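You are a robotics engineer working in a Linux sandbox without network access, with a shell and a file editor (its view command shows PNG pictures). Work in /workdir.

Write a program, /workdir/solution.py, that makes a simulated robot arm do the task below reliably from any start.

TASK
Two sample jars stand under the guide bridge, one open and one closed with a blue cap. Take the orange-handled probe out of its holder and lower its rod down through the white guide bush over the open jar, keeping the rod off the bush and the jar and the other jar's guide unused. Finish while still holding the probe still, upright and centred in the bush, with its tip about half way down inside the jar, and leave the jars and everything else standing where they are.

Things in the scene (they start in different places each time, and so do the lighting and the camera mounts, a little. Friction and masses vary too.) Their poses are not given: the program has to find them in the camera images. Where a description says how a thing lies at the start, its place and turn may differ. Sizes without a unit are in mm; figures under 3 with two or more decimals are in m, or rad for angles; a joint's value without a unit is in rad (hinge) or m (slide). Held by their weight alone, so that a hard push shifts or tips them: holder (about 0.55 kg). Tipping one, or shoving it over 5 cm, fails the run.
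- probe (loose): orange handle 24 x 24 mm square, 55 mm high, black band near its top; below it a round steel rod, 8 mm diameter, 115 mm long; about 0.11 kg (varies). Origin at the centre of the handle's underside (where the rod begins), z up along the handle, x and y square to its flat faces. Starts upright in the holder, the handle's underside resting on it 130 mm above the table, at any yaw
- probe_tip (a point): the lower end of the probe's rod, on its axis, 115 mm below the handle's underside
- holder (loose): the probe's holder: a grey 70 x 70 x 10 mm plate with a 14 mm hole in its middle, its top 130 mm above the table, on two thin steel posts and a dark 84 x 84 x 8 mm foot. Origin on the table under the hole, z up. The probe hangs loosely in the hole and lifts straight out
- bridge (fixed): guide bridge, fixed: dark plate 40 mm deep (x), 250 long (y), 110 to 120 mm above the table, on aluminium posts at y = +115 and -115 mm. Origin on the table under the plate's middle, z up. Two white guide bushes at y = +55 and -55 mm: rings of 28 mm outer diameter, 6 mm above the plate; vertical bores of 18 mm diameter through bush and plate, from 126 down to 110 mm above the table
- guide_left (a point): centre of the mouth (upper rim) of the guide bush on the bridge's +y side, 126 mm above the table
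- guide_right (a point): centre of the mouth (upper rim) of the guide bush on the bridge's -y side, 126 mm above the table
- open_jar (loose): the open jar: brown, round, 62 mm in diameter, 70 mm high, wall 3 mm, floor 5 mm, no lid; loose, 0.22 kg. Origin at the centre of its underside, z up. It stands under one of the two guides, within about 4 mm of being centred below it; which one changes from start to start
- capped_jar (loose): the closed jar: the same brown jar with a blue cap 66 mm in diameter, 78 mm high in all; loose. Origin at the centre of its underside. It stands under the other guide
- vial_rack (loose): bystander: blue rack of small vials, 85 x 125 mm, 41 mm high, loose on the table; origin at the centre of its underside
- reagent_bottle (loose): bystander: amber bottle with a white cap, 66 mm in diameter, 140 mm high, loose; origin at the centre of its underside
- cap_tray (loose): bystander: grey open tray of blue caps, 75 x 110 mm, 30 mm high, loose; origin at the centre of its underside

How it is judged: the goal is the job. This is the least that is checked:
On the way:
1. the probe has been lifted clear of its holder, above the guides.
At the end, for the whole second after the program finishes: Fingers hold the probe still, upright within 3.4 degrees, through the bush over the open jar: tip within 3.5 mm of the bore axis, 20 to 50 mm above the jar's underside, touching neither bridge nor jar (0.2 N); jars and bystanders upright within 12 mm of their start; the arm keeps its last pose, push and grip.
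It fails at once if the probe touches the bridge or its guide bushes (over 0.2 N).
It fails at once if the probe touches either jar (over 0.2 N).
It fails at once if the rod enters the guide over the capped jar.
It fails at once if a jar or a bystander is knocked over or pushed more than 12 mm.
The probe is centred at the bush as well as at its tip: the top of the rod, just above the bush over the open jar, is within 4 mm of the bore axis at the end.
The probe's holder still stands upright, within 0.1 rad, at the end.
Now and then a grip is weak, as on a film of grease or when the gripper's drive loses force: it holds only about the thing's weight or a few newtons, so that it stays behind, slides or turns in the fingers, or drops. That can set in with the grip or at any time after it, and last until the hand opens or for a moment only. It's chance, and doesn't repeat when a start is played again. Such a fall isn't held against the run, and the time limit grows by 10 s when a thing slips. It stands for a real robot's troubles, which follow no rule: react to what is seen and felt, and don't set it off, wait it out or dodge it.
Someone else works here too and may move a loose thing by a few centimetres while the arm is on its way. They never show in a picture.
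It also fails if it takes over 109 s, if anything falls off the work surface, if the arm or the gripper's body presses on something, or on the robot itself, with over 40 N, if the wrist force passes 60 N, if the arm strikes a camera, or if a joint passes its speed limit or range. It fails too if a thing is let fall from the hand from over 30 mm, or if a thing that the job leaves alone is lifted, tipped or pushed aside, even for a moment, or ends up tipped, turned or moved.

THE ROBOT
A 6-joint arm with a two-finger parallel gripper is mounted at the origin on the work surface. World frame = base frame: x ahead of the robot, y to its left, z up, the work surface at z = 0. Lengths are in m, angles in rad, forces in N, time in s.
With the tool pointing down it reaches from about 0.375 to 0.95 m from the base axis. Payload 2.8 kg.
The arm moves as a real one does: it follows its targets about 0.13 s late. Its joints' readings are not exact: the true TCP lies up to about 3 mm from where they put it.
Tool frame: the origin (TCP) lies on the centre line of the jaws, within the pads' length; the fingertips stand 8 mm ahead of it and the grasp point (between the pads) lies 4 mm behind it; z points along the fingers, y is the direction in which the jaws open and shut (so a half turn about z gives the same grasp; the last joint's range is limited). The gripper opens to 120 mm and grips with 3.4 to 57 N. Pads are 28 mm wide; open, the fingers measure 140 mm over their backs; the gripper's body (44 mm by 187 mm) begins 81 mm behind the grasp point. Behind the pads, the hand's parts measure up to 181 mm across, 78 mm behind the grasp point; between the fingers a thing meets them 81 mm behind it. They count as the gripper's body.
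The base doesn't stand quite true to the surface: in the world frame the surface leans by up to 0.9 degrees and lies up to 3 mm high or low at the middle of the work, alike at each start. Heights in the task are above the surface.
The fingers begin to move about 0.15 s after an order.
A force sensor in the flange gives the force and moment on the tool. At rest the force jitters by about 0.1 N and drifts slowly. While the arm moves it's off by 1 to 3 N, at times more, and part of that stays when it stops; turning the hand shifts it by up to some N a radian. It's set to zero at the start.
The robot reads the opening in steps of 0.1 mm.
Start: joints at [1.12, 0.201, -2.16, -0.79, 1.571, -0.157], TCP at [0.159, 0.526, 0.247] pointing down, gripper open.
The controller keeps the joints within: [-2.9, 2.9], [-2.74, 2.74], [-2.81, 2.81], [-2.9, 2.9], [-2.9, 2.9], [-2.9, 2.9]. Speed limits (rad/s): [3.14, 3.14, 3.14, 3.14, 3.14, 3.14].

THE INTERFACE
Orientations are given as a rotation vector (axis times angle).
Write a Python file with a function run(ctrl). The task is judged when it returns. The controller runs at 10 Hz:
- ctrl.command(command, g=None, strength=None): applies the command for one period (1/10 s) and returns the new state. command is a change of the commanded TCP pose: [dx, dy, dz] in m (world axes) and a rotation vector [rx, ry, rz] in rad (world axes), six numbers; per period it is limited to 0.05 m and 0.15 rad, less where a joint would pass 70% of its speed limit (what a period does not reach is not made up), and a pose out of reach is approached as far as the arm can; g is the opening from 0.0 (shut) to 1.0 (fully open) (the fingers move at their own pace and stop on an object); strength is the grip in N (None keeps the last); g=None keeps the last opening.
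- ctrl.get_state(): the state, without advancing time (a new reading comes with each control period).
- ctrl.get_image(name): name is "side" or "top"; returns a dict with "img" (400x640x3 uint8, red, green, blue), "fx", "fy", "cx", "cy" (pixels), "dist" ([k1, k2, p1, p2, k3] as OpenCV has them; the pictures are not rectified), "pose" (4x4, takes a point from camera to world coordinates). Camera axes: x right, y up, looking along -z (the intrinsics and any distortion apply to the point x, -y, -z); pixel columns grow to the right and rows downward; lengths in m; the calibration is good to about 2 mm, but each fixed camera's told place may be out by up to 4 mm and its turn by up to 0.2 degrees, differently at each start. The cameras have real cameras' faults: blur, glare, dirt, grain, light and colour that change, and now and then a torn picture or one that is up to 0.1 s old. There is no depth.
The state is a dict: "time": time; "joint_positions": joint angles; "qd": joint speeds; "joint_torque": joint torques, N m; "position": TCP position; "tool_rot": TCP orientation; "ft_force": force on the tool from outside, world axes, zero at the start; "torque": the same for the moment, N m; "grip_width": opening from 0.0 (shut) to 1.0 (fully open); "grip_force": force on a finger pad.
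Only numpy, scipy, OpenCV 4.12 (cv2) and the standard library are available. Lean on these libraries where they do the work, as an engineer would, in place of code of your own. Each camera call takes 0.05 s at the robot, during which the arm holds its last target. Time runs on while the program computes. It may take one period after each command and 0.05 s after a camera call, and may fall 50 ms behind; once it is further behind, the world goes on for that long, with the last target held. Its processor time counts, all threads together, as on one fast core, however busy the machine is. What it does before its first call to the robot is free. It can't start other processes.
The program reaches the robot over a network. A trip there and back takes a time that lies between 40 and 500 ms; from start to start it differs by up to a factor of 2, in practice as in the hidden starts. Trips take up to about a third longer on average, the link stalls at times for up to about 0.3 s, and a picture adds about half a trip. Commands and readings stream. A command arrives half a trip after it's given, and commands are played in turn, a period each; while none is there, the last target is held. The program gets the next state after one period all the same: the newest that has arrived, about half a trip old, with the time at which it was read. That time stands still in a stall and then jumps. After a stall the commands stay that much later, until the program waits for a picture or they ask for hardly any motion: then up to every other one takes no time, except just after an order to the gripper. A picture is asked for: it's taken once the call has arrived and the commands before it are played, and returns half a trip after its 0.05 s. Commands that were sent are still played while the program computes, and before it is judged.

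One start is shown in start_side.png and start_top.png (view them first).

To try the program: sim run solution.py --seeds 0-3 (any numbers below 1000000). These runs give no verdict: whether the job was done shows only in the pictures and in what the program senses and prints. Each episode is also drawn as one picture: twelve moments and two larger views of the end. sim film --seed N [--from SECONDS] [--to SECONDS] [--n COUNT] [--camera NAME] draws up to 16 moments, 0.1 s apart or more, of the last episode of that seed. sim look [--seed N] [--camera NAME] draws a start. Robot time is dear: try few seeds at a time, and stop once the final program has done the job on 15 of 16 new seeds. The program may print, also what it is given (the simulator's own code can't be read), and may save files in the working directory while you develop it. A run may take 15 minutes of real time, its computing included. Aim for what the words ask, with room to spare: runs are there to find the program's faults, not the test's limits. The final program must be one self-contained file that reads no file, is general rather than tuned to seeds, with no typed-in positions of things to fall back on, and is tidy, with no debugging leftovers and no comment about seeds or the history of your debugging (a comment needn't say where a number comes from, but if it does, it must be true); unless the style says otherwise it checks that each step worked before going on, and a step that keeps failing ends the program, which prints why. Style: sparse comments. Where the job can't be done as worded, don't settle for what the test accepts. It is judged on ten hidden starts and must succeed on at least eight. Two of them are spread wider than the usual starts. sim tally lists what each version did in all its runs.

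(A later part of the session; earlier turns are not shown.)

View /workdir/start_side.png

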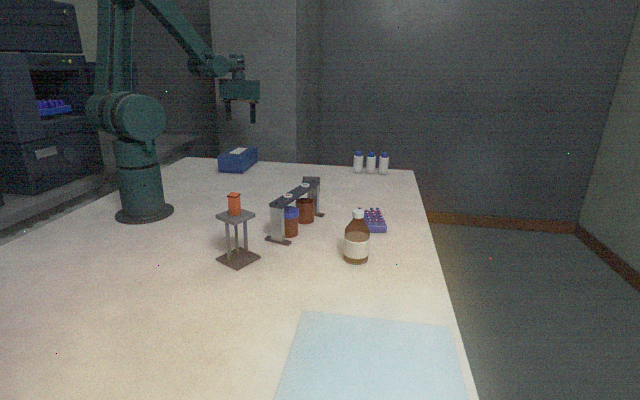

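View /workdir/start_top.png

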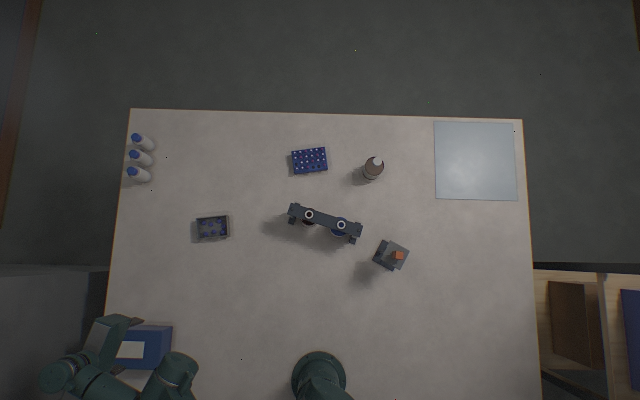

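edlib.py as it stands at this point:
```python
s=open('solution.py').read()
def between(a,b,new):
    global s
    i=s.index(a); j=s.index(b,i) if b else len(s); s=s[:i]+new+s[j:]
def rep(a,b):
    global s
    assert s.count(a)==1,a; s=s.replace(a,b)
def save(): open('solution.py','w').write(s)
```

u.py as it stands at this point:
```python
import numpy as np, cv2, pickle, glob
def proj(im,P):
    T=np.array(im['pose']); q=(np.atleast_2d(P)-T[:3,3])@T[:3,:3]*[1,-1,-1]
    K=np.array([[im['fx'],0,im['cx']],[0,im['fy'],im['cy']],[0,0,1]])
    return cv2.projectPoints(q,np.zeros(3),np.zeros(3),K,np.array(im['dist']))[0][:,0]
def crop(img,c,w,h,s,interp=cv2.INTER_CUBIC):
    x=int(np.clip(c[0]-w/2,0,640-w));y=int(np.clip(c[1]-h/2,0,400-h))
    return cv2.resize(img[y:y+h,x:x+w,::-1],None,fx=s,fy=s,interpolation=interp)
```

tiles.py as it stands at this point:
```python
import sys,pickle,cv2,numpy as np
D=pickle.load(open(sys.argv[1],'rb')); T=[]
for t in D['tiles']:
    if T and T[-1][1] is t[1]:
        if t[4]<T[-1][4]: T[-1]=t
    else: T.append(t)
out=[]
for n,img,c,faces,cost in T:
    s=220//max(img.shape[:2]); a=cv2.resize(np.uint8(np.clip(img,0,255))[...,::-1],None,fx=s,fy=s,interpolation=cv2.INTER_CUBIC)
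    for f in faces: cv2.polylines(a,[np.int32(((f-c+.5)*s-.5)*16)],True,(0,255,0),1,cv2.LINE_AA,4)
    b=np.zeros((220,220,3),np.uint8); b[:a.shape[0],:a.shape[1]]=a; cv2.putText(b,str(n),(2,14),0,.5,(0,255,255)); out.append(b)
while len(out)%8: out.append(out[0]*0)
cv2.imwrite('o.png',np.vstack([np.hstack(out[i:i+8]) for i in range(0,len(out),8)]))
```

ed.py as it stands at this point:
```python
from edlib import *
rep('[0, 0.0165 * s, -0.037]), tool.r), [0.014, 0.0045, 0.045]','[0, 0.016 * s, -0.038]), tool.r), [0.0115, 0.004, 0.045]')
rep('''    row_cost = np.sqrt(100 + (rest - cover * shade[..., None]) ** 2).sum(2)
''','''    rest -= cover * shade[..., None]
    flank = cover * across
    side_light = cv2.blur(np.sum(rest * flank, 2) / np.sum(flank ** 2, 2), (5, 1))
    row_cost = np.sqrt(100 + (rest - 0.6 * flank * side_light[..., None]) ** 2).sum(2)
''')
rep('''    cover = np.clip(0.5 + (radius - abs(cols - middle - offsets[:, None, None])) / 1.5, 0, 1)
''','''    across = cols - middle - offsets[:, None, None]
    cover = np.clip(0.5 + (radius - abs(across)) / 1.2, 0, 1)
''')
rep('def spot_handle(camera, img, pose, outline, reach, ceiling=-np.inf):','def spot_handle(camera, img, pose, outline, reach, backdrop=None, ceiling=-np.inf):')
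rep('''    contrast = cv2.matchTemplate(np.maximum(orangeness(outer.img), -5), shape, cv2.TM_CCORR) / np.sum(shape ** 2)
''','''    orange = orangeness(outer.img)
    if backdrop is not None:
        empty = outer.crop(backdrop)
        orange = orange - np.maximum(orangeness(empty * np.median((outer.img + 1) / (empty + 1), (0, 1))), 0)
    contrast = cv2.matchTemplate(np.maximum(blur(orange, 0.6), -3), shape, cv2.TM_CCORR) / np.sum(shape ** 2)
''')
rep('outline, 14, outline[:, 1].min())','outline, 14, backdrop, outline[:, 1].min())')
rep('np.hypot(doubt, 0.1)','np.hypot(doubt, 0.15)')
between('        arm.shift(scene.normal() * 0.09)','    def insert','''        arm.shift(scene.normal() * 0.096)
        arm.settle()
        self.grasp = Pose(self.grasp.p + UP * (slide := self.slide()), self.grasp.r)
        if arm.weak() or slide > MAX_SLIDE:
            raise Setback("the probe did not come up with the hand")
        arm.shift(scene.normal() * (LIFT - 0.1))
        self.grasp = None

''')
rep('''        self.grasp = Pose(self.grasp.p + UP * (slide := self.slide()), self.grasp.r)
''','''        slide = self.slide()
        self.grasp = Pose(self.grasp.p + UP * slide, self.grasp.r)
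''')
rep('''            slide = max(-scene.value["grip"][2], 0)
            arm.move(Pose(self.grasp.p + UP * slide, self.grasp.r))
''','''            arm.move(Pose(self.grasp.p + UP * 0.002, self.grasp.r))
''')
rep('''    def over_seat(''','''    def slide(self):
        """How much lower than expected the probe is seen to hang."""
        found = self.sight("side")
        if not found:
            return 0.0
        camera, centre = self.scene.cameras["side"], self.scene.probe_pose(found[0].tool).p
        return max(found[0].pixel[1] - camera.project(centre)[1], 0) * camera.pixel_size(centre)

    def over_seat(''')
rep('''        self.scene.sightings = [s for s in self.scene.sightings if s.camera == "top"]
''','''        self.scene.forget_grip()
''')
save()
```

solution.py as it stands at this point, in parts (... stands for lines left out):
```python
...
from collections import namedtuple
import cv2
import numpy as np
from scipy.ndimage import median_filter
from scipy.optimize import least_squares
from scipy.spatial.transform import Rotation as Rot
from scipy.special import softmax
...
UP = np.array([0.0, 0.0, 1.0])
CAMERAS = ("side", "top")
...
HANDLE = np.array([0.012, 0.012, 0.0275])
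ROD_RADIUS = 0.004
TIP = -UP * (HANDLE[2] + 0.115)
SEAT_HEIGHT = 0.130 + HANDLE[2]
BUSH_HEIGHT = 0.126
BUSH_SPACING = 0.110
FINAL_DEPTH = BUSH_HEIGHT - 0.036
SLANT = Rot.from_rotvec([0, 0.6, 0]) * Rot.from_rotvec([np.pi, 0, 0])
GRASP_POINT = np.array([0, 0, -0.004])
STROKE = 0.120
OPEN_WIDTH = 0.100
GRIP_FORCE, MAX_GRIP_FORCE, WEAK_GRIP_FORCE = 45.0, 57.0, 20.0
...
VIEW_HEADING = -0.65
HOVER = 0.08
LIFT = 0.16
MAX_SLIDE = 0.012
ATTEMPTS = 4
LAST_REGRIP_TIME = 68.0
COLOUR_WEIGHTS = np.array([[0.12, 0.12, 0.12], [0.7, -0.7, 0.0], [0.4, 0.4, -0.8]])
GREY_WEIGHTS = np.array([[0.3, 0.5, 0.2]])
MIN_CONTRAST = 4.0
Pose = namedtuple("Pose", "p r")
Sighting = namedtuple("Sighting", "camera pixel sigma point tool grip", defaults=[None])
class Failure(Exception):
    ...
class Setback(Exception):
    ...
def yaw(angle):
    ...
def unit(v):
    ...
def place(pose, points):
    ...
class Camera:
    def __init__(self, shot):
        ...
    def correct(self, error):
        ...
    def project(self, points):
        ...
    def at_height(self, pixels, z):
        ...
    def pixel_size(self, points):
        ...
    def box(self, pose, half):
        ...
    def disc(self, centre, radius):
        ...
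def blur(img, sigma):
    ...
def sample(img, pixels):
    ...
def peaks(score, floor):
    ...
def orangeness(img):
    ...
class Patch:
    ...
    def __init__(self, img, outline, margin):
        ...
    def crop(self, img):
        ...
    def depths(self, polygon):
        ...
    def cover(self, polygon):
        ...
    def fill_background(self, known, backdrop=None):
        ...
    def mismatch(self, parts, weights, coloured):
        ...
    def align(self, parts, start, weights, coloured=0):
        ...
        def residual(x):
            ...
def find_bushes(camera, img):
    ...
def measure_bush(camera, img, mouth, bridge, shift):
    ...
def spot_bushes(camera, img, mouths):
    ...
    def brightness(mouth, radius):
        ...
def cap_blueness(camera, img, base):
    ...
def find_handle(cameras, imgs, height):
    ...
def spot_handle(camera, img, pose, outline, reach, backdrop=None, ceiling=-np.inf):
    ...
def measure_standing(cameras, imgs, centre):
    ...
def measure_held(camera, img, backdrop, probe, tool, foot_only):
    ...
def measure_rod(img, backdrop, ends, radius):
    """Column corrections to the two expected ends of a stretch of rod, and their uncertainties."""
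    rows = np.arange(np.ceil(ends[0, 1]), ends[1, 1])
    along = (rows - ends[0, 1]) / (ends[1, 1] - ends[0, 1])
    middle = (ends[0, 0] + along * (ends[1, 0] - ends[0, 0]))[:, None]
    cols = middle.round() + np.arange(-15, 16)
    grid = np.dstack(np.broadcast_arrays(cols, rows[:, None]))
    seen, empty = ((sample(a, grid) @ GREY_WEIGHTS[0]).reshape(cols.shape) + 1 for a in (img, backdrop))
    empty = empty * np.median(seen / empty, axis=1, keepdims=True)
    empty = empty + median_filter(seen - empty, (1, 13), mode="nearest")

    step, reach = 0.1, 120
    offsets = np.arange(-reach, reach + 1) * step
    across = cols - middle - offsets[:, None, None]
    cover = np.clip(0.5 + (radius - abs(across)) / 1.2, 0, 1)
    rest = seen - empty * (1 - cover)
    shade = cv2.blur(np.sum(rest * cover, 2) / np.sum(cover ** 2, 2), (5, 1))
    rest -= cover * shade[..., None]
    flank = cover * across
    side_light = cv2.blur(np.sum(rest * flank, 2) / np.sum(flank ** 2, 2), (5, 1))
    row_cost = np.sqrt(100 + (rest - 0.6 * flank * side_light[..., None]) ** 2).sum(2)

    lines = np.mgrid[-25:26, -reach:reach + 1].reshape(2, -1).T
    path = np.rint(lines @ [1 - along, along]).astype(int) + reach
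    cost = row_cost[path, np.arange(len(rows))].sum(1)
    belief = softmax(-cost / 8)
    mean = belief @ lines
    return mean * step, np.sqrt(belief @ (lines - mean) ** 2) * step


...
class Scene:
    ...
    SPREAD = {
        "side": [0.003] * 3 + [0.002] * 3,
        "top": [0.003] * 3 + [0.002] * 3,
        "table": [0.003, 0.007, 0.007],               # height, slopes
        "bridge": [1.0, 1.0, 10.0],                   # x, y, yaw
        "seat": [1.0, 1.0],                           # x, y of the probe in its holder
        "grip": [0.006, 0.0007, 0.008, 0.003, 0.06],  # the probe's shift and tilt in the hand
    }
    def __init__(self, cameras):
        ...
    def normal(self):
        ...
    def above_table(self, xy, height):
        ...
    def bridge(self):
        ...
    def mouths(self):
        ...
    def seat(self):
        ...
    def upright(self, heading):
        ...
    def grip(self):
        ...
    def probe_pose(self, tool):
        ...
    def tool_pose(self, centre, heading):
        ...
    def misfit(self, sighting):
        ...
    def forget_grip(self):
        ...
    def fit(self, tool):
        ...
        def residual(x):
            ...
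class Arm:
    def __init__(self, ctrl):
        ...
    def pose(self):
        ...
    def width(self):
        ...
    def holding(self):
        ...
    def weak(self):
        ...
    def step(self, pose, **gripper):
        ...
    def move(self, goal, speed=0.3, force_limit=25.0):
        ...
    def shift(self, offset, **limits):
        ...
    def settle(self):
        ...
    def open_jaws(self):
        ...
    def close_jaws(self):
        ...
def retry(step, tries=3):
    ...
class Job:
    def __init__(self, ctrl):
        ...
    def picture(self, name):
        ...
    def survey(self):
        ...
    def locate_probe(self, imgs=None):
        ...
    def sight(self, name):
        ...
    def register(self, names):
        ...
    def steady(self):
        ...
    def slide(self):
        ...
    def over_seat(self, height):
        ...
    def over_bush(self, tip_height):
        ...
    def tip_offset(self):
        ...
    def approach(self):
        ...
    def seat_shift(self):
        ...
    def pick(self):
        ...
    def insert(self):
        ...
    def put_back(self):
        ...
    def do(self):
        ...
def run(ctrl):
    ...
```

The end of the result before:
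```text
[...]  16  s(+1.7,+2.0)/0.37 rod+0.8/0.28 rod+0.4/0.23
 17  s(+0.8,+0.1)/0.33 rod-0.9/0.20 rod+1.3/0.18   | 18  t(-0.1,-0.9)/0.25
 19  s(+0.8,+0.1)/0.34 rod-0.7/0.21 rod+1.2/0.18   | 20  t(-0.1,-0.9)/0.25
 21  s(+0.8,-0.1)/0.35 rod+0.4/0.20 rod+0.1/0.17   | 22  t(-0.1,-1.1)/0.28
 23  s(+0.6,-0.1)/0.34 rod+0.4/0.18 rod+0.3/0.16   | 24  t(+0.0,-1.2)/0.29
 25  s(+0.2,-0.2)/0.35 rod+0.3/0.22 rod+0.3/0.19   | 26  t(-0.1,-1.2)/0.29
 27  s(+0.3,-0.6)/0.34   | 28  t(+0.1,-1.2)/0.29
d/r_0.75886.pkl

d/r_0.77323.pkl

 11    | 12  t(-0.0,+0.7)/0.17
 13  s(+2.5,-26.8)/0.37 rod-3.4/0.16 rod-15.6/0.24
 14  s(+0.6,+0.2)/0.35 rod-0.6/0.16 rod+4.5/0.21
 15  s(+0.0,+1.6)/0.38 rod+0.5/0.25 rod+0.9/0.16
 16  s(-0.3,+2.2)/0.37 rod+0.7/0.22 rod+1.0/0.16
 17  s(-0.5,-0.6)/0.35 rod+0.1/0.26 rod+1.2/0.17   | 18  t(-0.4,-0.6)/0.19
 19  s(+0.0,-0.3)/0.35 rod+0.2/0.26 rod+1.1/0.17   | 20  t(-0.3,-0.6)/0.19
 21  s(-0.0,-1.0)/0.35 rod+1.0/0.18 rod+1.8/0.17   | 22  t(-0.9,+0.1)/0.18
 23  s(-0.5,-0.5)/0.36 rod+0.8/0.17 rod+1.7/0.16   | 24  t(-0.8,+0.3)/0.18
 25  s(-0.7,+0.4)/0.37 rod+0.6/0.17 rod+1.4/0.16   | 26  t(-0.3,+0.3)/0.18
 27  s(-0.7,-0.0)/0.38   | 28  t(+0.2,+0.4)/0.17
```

```bash
cd /workdir; cat > ed.py <<'E'
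from edlib import *
between('    across = cols','    rest = seen','    cover = np.clip(0.5 + (radius - abs(cols - middle - offsets[:, None, None])) / 1.5, 0, 1)\n')
between('    rest -= cover','\n    lines =','    row_cost = np.sqrt(100 + (rest - cover * shade[..., None]) ** 2).sum(2)\n')
save()
E
python3 ed.py; mkdir -p d/old; mv d/r_* d/old; cat solution.py hook.py > dev.py; sim run dev.py --seeds 2,6-10
```

```text
seed 2: ran (43.97 s, 0.8 s of it while the program computed)
  peaks (forces smoothed over 0.04 s; joint_speed as a share of its limit): {'wrist_N': 2.95, 'joint_speed': 0.26}
  printed:
    t4.1 seat [ 466.7 -240.2  158.4] head -98.9
    t10.9 seat [ 466.7 -240.5  158.6] head -98.6
    seat_shift 0.0; t15.8 reg F45 tip [-157.0, -372.1, -105.3] grip [-2.8, 0.3, 2.3, 0.0, 0.0]  t(+0.0,-0.2)/0.17
    slide 2.8; t24.8 reg F45 tip [2.4, 3.2, 36.9] grip [0.2, 0.4, 0.3, -0.0, 6.6]  t(+0.0,-0.2)/0.18 s(-1.1,+0.3)/0.36 rod+1.5/0.46 rod-0.1/0.17 t(-0.2,-0.0)/0.18
    t27.3 reg F45 tip [0.1, -0.8, 11.9] grip [0.2, 0.4, 0.3, -0.0, 5.5]  t(+0.2,+0.2)/0.18
    t29.0 ste F45 tip [0.6, -1.3, 11.7] grip [0.1, 0.4, 0.2, 0.0, 0.6]  s(-0.9,+0.4)/0.38 rod-0.2/0.33 rod+0.3/0.17
    t31.3 reg F45 tip [0.4, -0.8, 11.9] grip [0.1, 0.4, 0.2, 0.0, -0.0]  t(+0.0,+0.3)/0.18
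    t32.9 ste F45 tip [0.5, -0.9, 11.5] grip [0.1, 0.4, -0.1, 0.0, -0.6]  s(-0.6,+0.8)/0.37 rod+0.1/0.23 rod+0.1/0.17
    t36.0 reg F45 tip [0.5, -0.7, -34.7] grip [0.0, 0.4, -0.1, 0.0, -1.2]  t(+0.1,+0.0)/0.18
    t37.6 ste F45 tip [0.3, -0.8, -35.5] grip [0.1, 0.4, -0.2, 0.0, -2.3]  s(+0.0,+0.4)/0.37 rod-0.5/0.19 rod+0.2/0.17
    t40.8 reg F45 tip [0.4, -1.1, -89.8] grip [0.0, 0.4, -0.3, 0.0, -2.9]  t(-0.2,+0.1)/0.18
    t42.4 ste F45 tip [0.2, -1.2, -90.0] grip [-0.2, 0.4, -0.1, 0.0, -3.6]  s(-0.2,-1.4)/0.38
    done: the probe is held in the open jar
    blue [0.09, 0.34] {'side': [-1.9, -2.0, 1.2, 0.4, 0.5, 0.4], 'top': [-3.9, -2.1, -2.8, -0.6, 0.8, 0.4], 'table': [0.7, -2.1, -2.7], 'bridge': [622.9, 73.6, -14.8]}
    /workdir/d/r_0.75327.pkl
seed 6: ran (57.2 s, 1.18 s of it while the program computed)
  peaks (forces smoothed over 0.04 s; joint_speed as a share of its limit): {'wrist_N': 1.76, 'joint_speed': 0.58}
  printed:
    t4.8 seat [ 565.  -334.4  160. ] head -111.3
    t12.2 seat [ 564.9 -334.3  160.3] head -110.8
    seat_shift 3.2; starting over: the jaws did not close firmly on the handle's flats
    t25.7 seat [ 564.9 -334.3  160.1] head -110.7
    seat_shift 3.2; starting over: the jaws did not close firmly on the handle's flats
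    t36.3 seat [ 564.9 -334.3  160.2] head -110.5
    seat_shift 3.2; starting over: the jaws did not close firmly on the handle's flats
    t46.5 seat [ 564.9 -334.3  160.2] head -110.8
    seat_shift 3.2; starting over: the jaws did not close firmly on the handle's flats
    giving up: the jaws did not close firmly on the handle's flats
    blue [0.11, 0.36] {'side': [-0.6, -0.3, 0.3, 0.4, 0.3, 1.4], 'top': [0.6, 0.3, 0.1, 0.3, -0.3, -1.0], 'table': [-0.4, 1.3, -5.7], 'bridge': [459.7, 181.0, 390.8]}
    /workdir/d/r_0.75886.pkl
seed 7: ran (57.14 s, 1.12 s of it while the program computed)
  peaks (forces smoothed over 0.04 s; joint_speed as a share of its limit): {'wrist_N': 2.02, 'joint_speed': 0.58}
  printed:
    t4.9 seat [ 432.7 -295.3  160.4] head -107.4
    t12.3 seat [ 432.8 -295.3  160.2] head -107.4
    seat_shift 0.0; starting over: the jaws did not close firmly on the handle's flats
    t25.8 seat [ 432.8 -295.3  160.2] head -107.4
    seat_shift 0.0; starting over: the jaws did not close firmly on the handle's flats
    t36.0 seat [ 432.8 -295.3  160.2] head -107.4
    seat_shift 0.0; starting over: the jaws did not close firmly on the handle's flats
    t46.7 seat [ 432.8 -295.5  160. ] head -107.5
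    seat_shift 0.0; starting over: the jaws did not close firmly on the handle's flats
    giving up: the jaws did not close firmly on the handle's flats
    blue [0.31, 0.06] {'side': [0.3, -0.3, -0.1, 0.4, -0.3, -0.2], 'top': [-0.3, 0.3, 0.5, 0.1, 0.1, 0.1], 'table': [-0.5, -3.5, -6.1], 'bridge': [650.1, 66.0, -527.3]}
    /workdir/d/r_0.73999.pkl
seed 8: ran (33.26 s, 0.63 s of it while the program computed)
  peaks (forces smoothed over 0.04 s; joint_speed as a share of its limit): {'wrist_N': 4.27, 'joint_speed': 0.23}
  printed:
    t3.6 seat [ 493.2 -218.8  158.8] head -38.7
    t10.0 seat [ 492.7 -217.4  158.6] head -37.6
    seat_shift 6.3; t13.8 reg F45 tip [23.7, -442.1, -107.1] grip [0.1, -0.0, 0.2, 0.0, 0.0]  t(+0.0,+0.0)/0.18
    slide 0.2; t22.5 reg F45 tip [-0.8, 2.5, 39.1] grip [0.9, 0.2, -0.2, -0.1, 18.7]  t(+0.0,+0.0)/0.18 s(+0.4,+0.3)/0.37 rod-0.6/0.19 rod+0.1/0.18 t(-0.2,-0.2)/0.18
    t24.7 reg F45 tip [-0.3, -0.2, 11.8] grip [0.8, 0.2, -0.1, -0.1, 17.9]  t(-0.2,+0.2)/0.18
    t25.3 ste F45 tip [0.3, -0.8, 11.7] grip [0.7, 0.2, -0.1, -0.0, 11.6]  s(+1.0,+0.3)/0.36 rod-1.4/0.19 rod+0.5/0.18
    t27.9 reg F45 tip [-0.1, -0.6, -35.1] grip [0.6, 0.2, -0.2, -0.0, 10.3]  t(-0.1,+0.4)/0.17
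    t28.6 ste F45 tip [-0.1, -0.5, -35.6] grip [0.6, 0.2, -0.6, -0.0, 10.1]  s(+0.6,+1.0)/0.36 rod-0.8/0.20 rod+0.1/0.18
    t31.1 reg F45 tip [-0.0, -0.5, -90.2] grip [0.5, 0.2, -0.8, -0.0, 10.7]  t(-0.1,+0.2)/0.17
    t31.7 ste F45 tip [-0.1, -0.4, -90.0] grip [0.5, 0.2, -0.7, -0.0, 11.8]  s(+1.1,-0.6)/0.38
    done: the probe is held in the open jar
    blue [0.28, 0.06] {'side': [-0.4, -0.6, 1.7, 1.0, 0.7, -0.3], 'top': [-1.1, -0.6, -1.2, -0.2, -0.3, 0.9], 'table': [-0.5, 1.9, -3.9], 'bridge': [436.0, 265.3, 641.4]}
    /workdir/d/r_0.77320.pkl
seed 9: ran (49.66 s, 0.87 s of it while the program computed)
  peaks (forces smoothed over 0.04 s; joint_speed as a share of its limit): {'wrist_N': 2.11, 'joint_speed': 0.26}
  printed:
    t5.0 seat [ 368.3 -375.3  159.9] head -68.5
    t12.4 seat [ 368.3 -375.5  159.3] head -68.4
    seat_shift 0.0; t17.6 reg F45 tip [-141.4, -347.7, -110.6] grip [-0.4, 0.1, -2.4, 0.0, 0.0]  t(-0.0,-0.0)/0.15
    slide 0.0; t27.3 reg F45 tip [1.5, 2.2, 41.8] grip [-0.4, 0.4, -0.2, 0.0, -3.5]  t(-0.2,-0.1)/0.15 s(+1.0,+0.1)/0.38 rod-0.5/0.21 rod+0.1/0.17 t(+0.0,-0.1)/0.15
    t30.1 reg F45 tip [-0.2, -0.5, 12.0] grip [-0.4, 0.4, -0.3, 0.0, -3.0]  t(-0.1,-0.1)/0.15
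    t31.9 ste F45 tip [-0.4, -0.3, 12.0] grip [-0.4, 0.4, -0.2, -0.0, -0.6]  s(+0.1,-0.1)/0.38 rod+0.2/0.18 rod-0.1/0.16
    t34.8 reg F45 tip [-0.2, -0.8, -35.0] grip [-0.4, 0.4, -0.2, -0.0, 0.1]  t(-0.0,-0.1)/0.15
    t36.4 ste F45 tip [-0.6, -1.2, -35.1] grip [-0.5, 0.4, 0.1, -0.0, 0.0]  s(-0.0,-0.7)/0.39 rod-0.1/0.19 rod-0.1/0.17
    t38.7 reg F45 tip [-0.6, -1.2, -35.5] grip [-0.5, 0.4, 0.1, -0.0, -0.2]  t(+0.0,+0.1)/0.15
    t40.4 ste F45 tip [-0.6, -1.2, -35.3] grip [-0.5, 0.4, 0.2, -0.0, -0.0]  s(-0.2,-0.4)/0.39 rod+0.2/0.18 rod-0.1/0.17
    t42.7 reg F45 tip [0.0, -0.7, -35.2] grip [-0.5, 0.4, 0.2, -0.0, 0.1]  t(+0.1,-0.1)/0.15
    t43.8 ste F45 tip [-0.1, -0.6, -35.0] grip [-0.6, 0.4, 0.3, -0.0, 1.2]  s(-0.1,-0.7)/0.39 rod+0.0/0.17 rod-0.5/0.17
    t47.1 reg F45 tip [-0.3, -0.8, -89.9] grip [-0.5, 0.4, 0.4, -0.0, 1.8]  t(+0.1,-0.1)/0.15
    t48.1 ste F45 tip [-0.6, -0.7, -90.3] grip [-0.6, 0.4, 0.4, -0.0, 1.4]  s(-0.3,-0.4)/0.41
    done: the probe is held in the open jar
    blue [0.34, 0.11] {'side': [0.4, -2.5, 0.7, 0.0, -0.4, -0.7], 'top': [-4.7, -1.9, -2.1, -0.0, 2.1, 0.6], 'table': [0.4, -1.3, -3.2], 'bridge': [507.0, 23.2, -6.9]}
    /workdir/d/r_0.77145.pkl
seed 10: ran (57.27 s, 1.14 s of it while the program computed)
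  peaks (forces smoothed over 0.04 s; joint_speed as a share of its limit): {'wrist_N': 2.79, 'joint_speed': 0.55}
  printed:
    t4.8 seat [ 431.4 -317.   160.3] head -125.9
    t12.5 seat [ 431.6 -317.2  160.5] head -127.5
    seat_shift 0.0; starting over: the jaws did not close firmly on the handle's flats
    t25.8 seat [ 431.6 -317.1  160.5] head -127.7
    seat_shift 0.0; starting over: the jaws did not close firmly on the handle's flats
    t36.1 seat [ 431.6 -317.1  160.5] head -127.4
    seat_shift 0.0; starting over: the jaws did not close firmly on the handle's flats
    t46.6 seat [ 431.5 -317.1  160.5] head -127.2
    seat_shift 0.0; starting over: the jaws did not close firmly on the handle's flats
    giving up: the jaws did not close firmly on the handle's flats
    blue [0.46, 0.13] {'side': [0.2, -1.2, -1.2, -0.7, -0.3, -0.3], 'top': [-0.2, 1.2, 0.1, 0.7, 0.1, 0.4], 'table': [1.2, -2.3, -3.5], 'bridge': [577.6, 117.5, 90.8]}
    /workdir/d/r_0.77528.pkl
seed 2 drawn, picture: /workdir/pics/film_18_2.png
seed 6 drawn, picture: /workdir/pics/film_18_6.png
seed 7 drawn, picture: /workdir/pics/film_18_7.png
seed 8 drawn, picture: /workdir/pics/film_18_8.png
seed 9 drawn, picture: /workdir/pics/film_18_9.png
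seed 10 drawn, picture: /workdir/pics/film_18_10.png
6 run
```

```bash
cd /workdir; python3 -c "
from u import *
np.set_printoptions(precision=2,suppress=True)
for f in glob.glob('d/r_*'):
  D=pickle.load(open(f,'rb')); q=np.array([s['joint_positions'] for s in D['states']]); print(f,q.min(0),q.max(0))
D=pickle.load(open('d/r_0.77145.pkl','rb'))
for s in D['states']:
  if 33<s['time']<43: print('%.1f'%s['time'],s['position']*1e3,s['tool_rot']*1e3,s['ft_force'])
"
for f in 0.75327 0.77320 0.77145; do python3 tiles.py d/r_$f.pkl; cp o.png o_$f.png; done
python3 -c "
from u import *
cv2.imwrite('o.png',np.vstack([cv2.imread('o_%s.png'%f)[220:660] for f in '0.75327 0.77320 0.77145'.split()]))"
```

View /workdir/o.png

```text
d/r_0.75886.pkl [-0.05 -0.02 -2.81 -2.89  1.45 -2.9 ] [ 1.12  1.13 -2.17 -0.79  1.77 -0.16]
d/r_0.77145.pkl [-1.01 -0.03 -2.27 -0.79  1.57 -0.16] [ 1.12  0.48 -1.58  0.29  1.76  0.28]
d/r_0.77528.pkl [-0.04 -0.   -2.81 -2.89  1.36 -2.9 ] [ 1.12  1.25 -2.17 -0.79  1.72 -0.16]
d/r_0.75327.pkl [-0.84 -0.01 -2.28 -0.79  1.57 -0.16] [ 1.12  0.62 -1.37  0.22  2.02  0.81]
d/r_0.73999.pkl [ 0.03  0.02 -2.81 -2.89  1.33 -2.9 ] [ 1.12  1.28 -2.17 -0.79  1.77 -0.16]
d/r_0.77320.pkl [-0.59  0.03 -2.22 -0.79  1.57 -0.16] [ 1.12  0.52 -1.52  0.31  1.96  0.67]
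33.1 [505.5  -31.06 272.75] [-2688.31   907.29   829.48] [-4.14 -2.53 -1.31]
33.2 [505.17 -30.92 267.3 ] [-2687.69   907.24   831.5 ] [-3.75 -2.93 -1.65]
33.3 [505.18 -30.92 261.16] [-2687.54   907.24   831.95] [-5.01 -1.74 -2.6 ]
33.4 [505.13 -30.92 254.54] [-2687.39   907.26   832.46] [-4.66 -2.16 -1.97]
33.4 [505.1  -30.91 249.59] [-2687.32   907.25   832.73] [-4.79 -2.81 -1.57]
33.5 [505.07 -30.9  245.39] [-2687.25   907.27   832.93] [-4.35 -2.27 -1.36]
33.6 [505.04 -30.9  239.8 ] [-2687.22   907.28   833.07] [-5.13 -1.28 -1.32]
33.8 [505.04 -30.89 233.57] [-2687.23   907.26   833.02] [-4.75 -2.18 -1.14]
33.9 [505.06 -30.91 231.87] [-2687.28   907.28   832.87] [-4.96 -2.34 -1.51]
34.0 [505.2  -30.95 231.4 ] [-2687.52   907.26   832.11] [-4.95 -2.54 -1.45]
34.9 [505.13 -31.12 231.29] [-2687.94   907.42   831.95] [-4.7  -1.95 -2.48]
34.9 [505.11 -31.46 231.28] [-2687.75   908.14   831.85] [-4.17 -2.65 -2.02]
35.0 [505.11 -31.49 231.29] [-2687.65   908.25   831.81] [-4.   -2.67 -2.25]
35.2 [505.11 -31.5  231.28] [-2687.49   909.06   831.94] [-4.16 -2.68 -2.17]
35.3 [505.1  -31.49 231.28] [-2687.48   909.05   831.96] [-4.43 -2.32 -2.37]
35.3 [505.1  -31.5  231.28] [-2687.48   909.07   831.95] [-4.31 -2.47 -2.21]
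35.4 [505.1  -31.5  231.28] [-2687.49   909.07   831.95] [-4.55 -2.35 -2.2 ]
35.6 [505.15 -31.48 231.07] [-2687.29   909.04   832.36] [-4.24 -2.27 -2.23]
35.7 [505.01 -31.44 230.77] [-2687.02   909.03   833.41] [-4.56 -1.94 -1.92]
36.4 [505.03 -31.47 230.81] [-2687.07   909.07   833.29] [-5.09 -1.71 -1.61]
36.5 [505.01 -31.47 230.79] [-2687.05   909.07   833.39] [-5.25 -1.73 -1.63]
36.8 [505.02 -31.47 230.8 ] [-2687.06   909.07   833.32] [-5.07 -1.47 -1.97]
36.9 [505.01 -31.47 230.8 ] [-2687.06   909.07   833.35] [-5.13 -1.74 -1.75]
37.0 [505.   -31.47 230.78] [-2687.04   909.07   833.4 ] [-5.18 -1.75 -1.89]
37.1 [505.02 -31.47 230.8 ] [-2687.06   909.07   833.34] [-5.02 -1.45 -1.84]
37.2 [505.   -31.46 230.79] [-2687.05   909.05   833.4 ] [-5.23 -1.61 -1.64]
37.2 [505.01 -31.47 230.79] [-2687.05   909.07   833.36] [-5.23 -1.51 -1.66]
37.2 [505.01 -31.47 230.79] [-2687.05   909.07   833.36] [-5.23 -1.51 -1.66]
37.3 [505.08 -31.49 230.67] [-2687.32   909.07   832.46] [-4.79 -1.3  -1.18]
37.4 [504.8  -31.4  230.35] [-2687.13   909.07   833.18] [-4.65 -1.23 -1.41]
37.7 [504.93 -31.44 230.42] [-2687.3    909.08   832.52] [-4.46 -1.34 -1.45]
37.8 [504.9  -31.43 230.39] [-2687.27   909.06   832.69] [-4.54 -1.44 -1.8 ]
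37.9 [504.92 -31.43 230.42] [-2687.29   909.06   832.56] [-4.17 -1.45 -1.71]
38.0 [504.89 -31.43 230.39] [-2687.27   909.06   832.69] [-4.31 -1.67 -1.62]
38.7 [504.91 -31.43 230.4 ] [-2687.28   909.05   832.63] [-4.1  -1.78 -1.76]
38.8 [504.91 -31.43 230.4 ] [-2687.28   909.07   832.63] [-4.01 -1.64 -1.88]
39.0 [504.91 -31.43 230.4 ] [-2687.27   909.07   832.64] [-4.13 -1.62 -1.87]
39.2 [504.91 -31.43 230.4 ] [-2687.27   909.07   832.64] [-3.93 -1.54 -2.05]
39.3 [504.91 -31.43 230.4 ] [-2687.28   909.07   832.63] [-3.83 -1.77 -1.89]
39.4 [504.91 -31.43 230.4 ] [-2687.27   909.06   832.64] [-4.04 -1.73 -1.9 ]
39.5 [504.91 -31.43 230.4 ] [-2687.27   909.07   832.64] [-3.86 -1.64 -1.87]
39.6 [504.91 -31.43 230.4 ] [-2687.28   909.06   832.63] [-3.96 -1.74 -1.78]
39.7 [504.91 -31.43 230.4 ] [-2687.28   909.07   832.64] [-4.21 -1.68 -1.83]
40.5 [504.91 -31.43 230.4 ] [-2687.28   909.06   832.63] [-4.06 -1.62 -1.85]
40.6 [504.91 -31.43 230.4 ] [-2687.28   909.06   832.63] [-4.14 -1.65 -1.62]
40.7 [504.91 -31.43 230.4 ] [-2687.27   909.05   832.65] [-3.99 -1.59 -1.87]
40.8 [504.91 -31.43 230.4 ] [-2687.27   909.07   832.65] [-4.   -1.61 -1.82]
40.8 [504.91 -31.43 230.4 ] [-2687.28   909.06   832.64] [-4.06 -1.66 -1.83]
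40.9 [504.91 -31.43 230.4 ] [-2687.28   909.06   832.65] [-4.16 -1.63 -1.93]
41.0 [504.91 -31.43 230.4 ] [-2687.28   909.06   832.64] [-4.11 -1.85 -1.73]
41.1 [504.91 -31.43 230.4 ] [-2687.28   909.06   832.65] [-4.14 -1.76 -1.91]
41.3 [504.91 -31.43 230.4 ] [-2687.28   909.07   832.64] [-4.05 -1.78 -1.66]
41.4 [505.28 -31.55 230.46] [-2687.79   909.06   830.85] [-4.18 -2.15 -1.62]
41.4 [505.32 -31.59 230.51] [-2687.91   909.09   830.57] [-4.38 -2.09 -1.66]
41.5 [505.21 -31.55 230.41] [-2687.78   909.08   831.06] [-4.58 -1.78 -2.04]
41.7 [505.24 -31.55 230.42] [-2687.78   909.07   831.  ] [-4.27 -1.94 -1.97]
41.8 [505.25 -31.55 230.44] [-2687.82   909.08   830.9 ] [-4.64 -1.51 -1.93]
41.9 [505.29 -31.56 230.47] [-2687.85   909.06   830.75] [-4.92 -1.66 -1.78]
42.8 [505.36 -30.91 230.48] [-2687.88   907.84   830.84] [-4.88 -2.05 -1.77]
```

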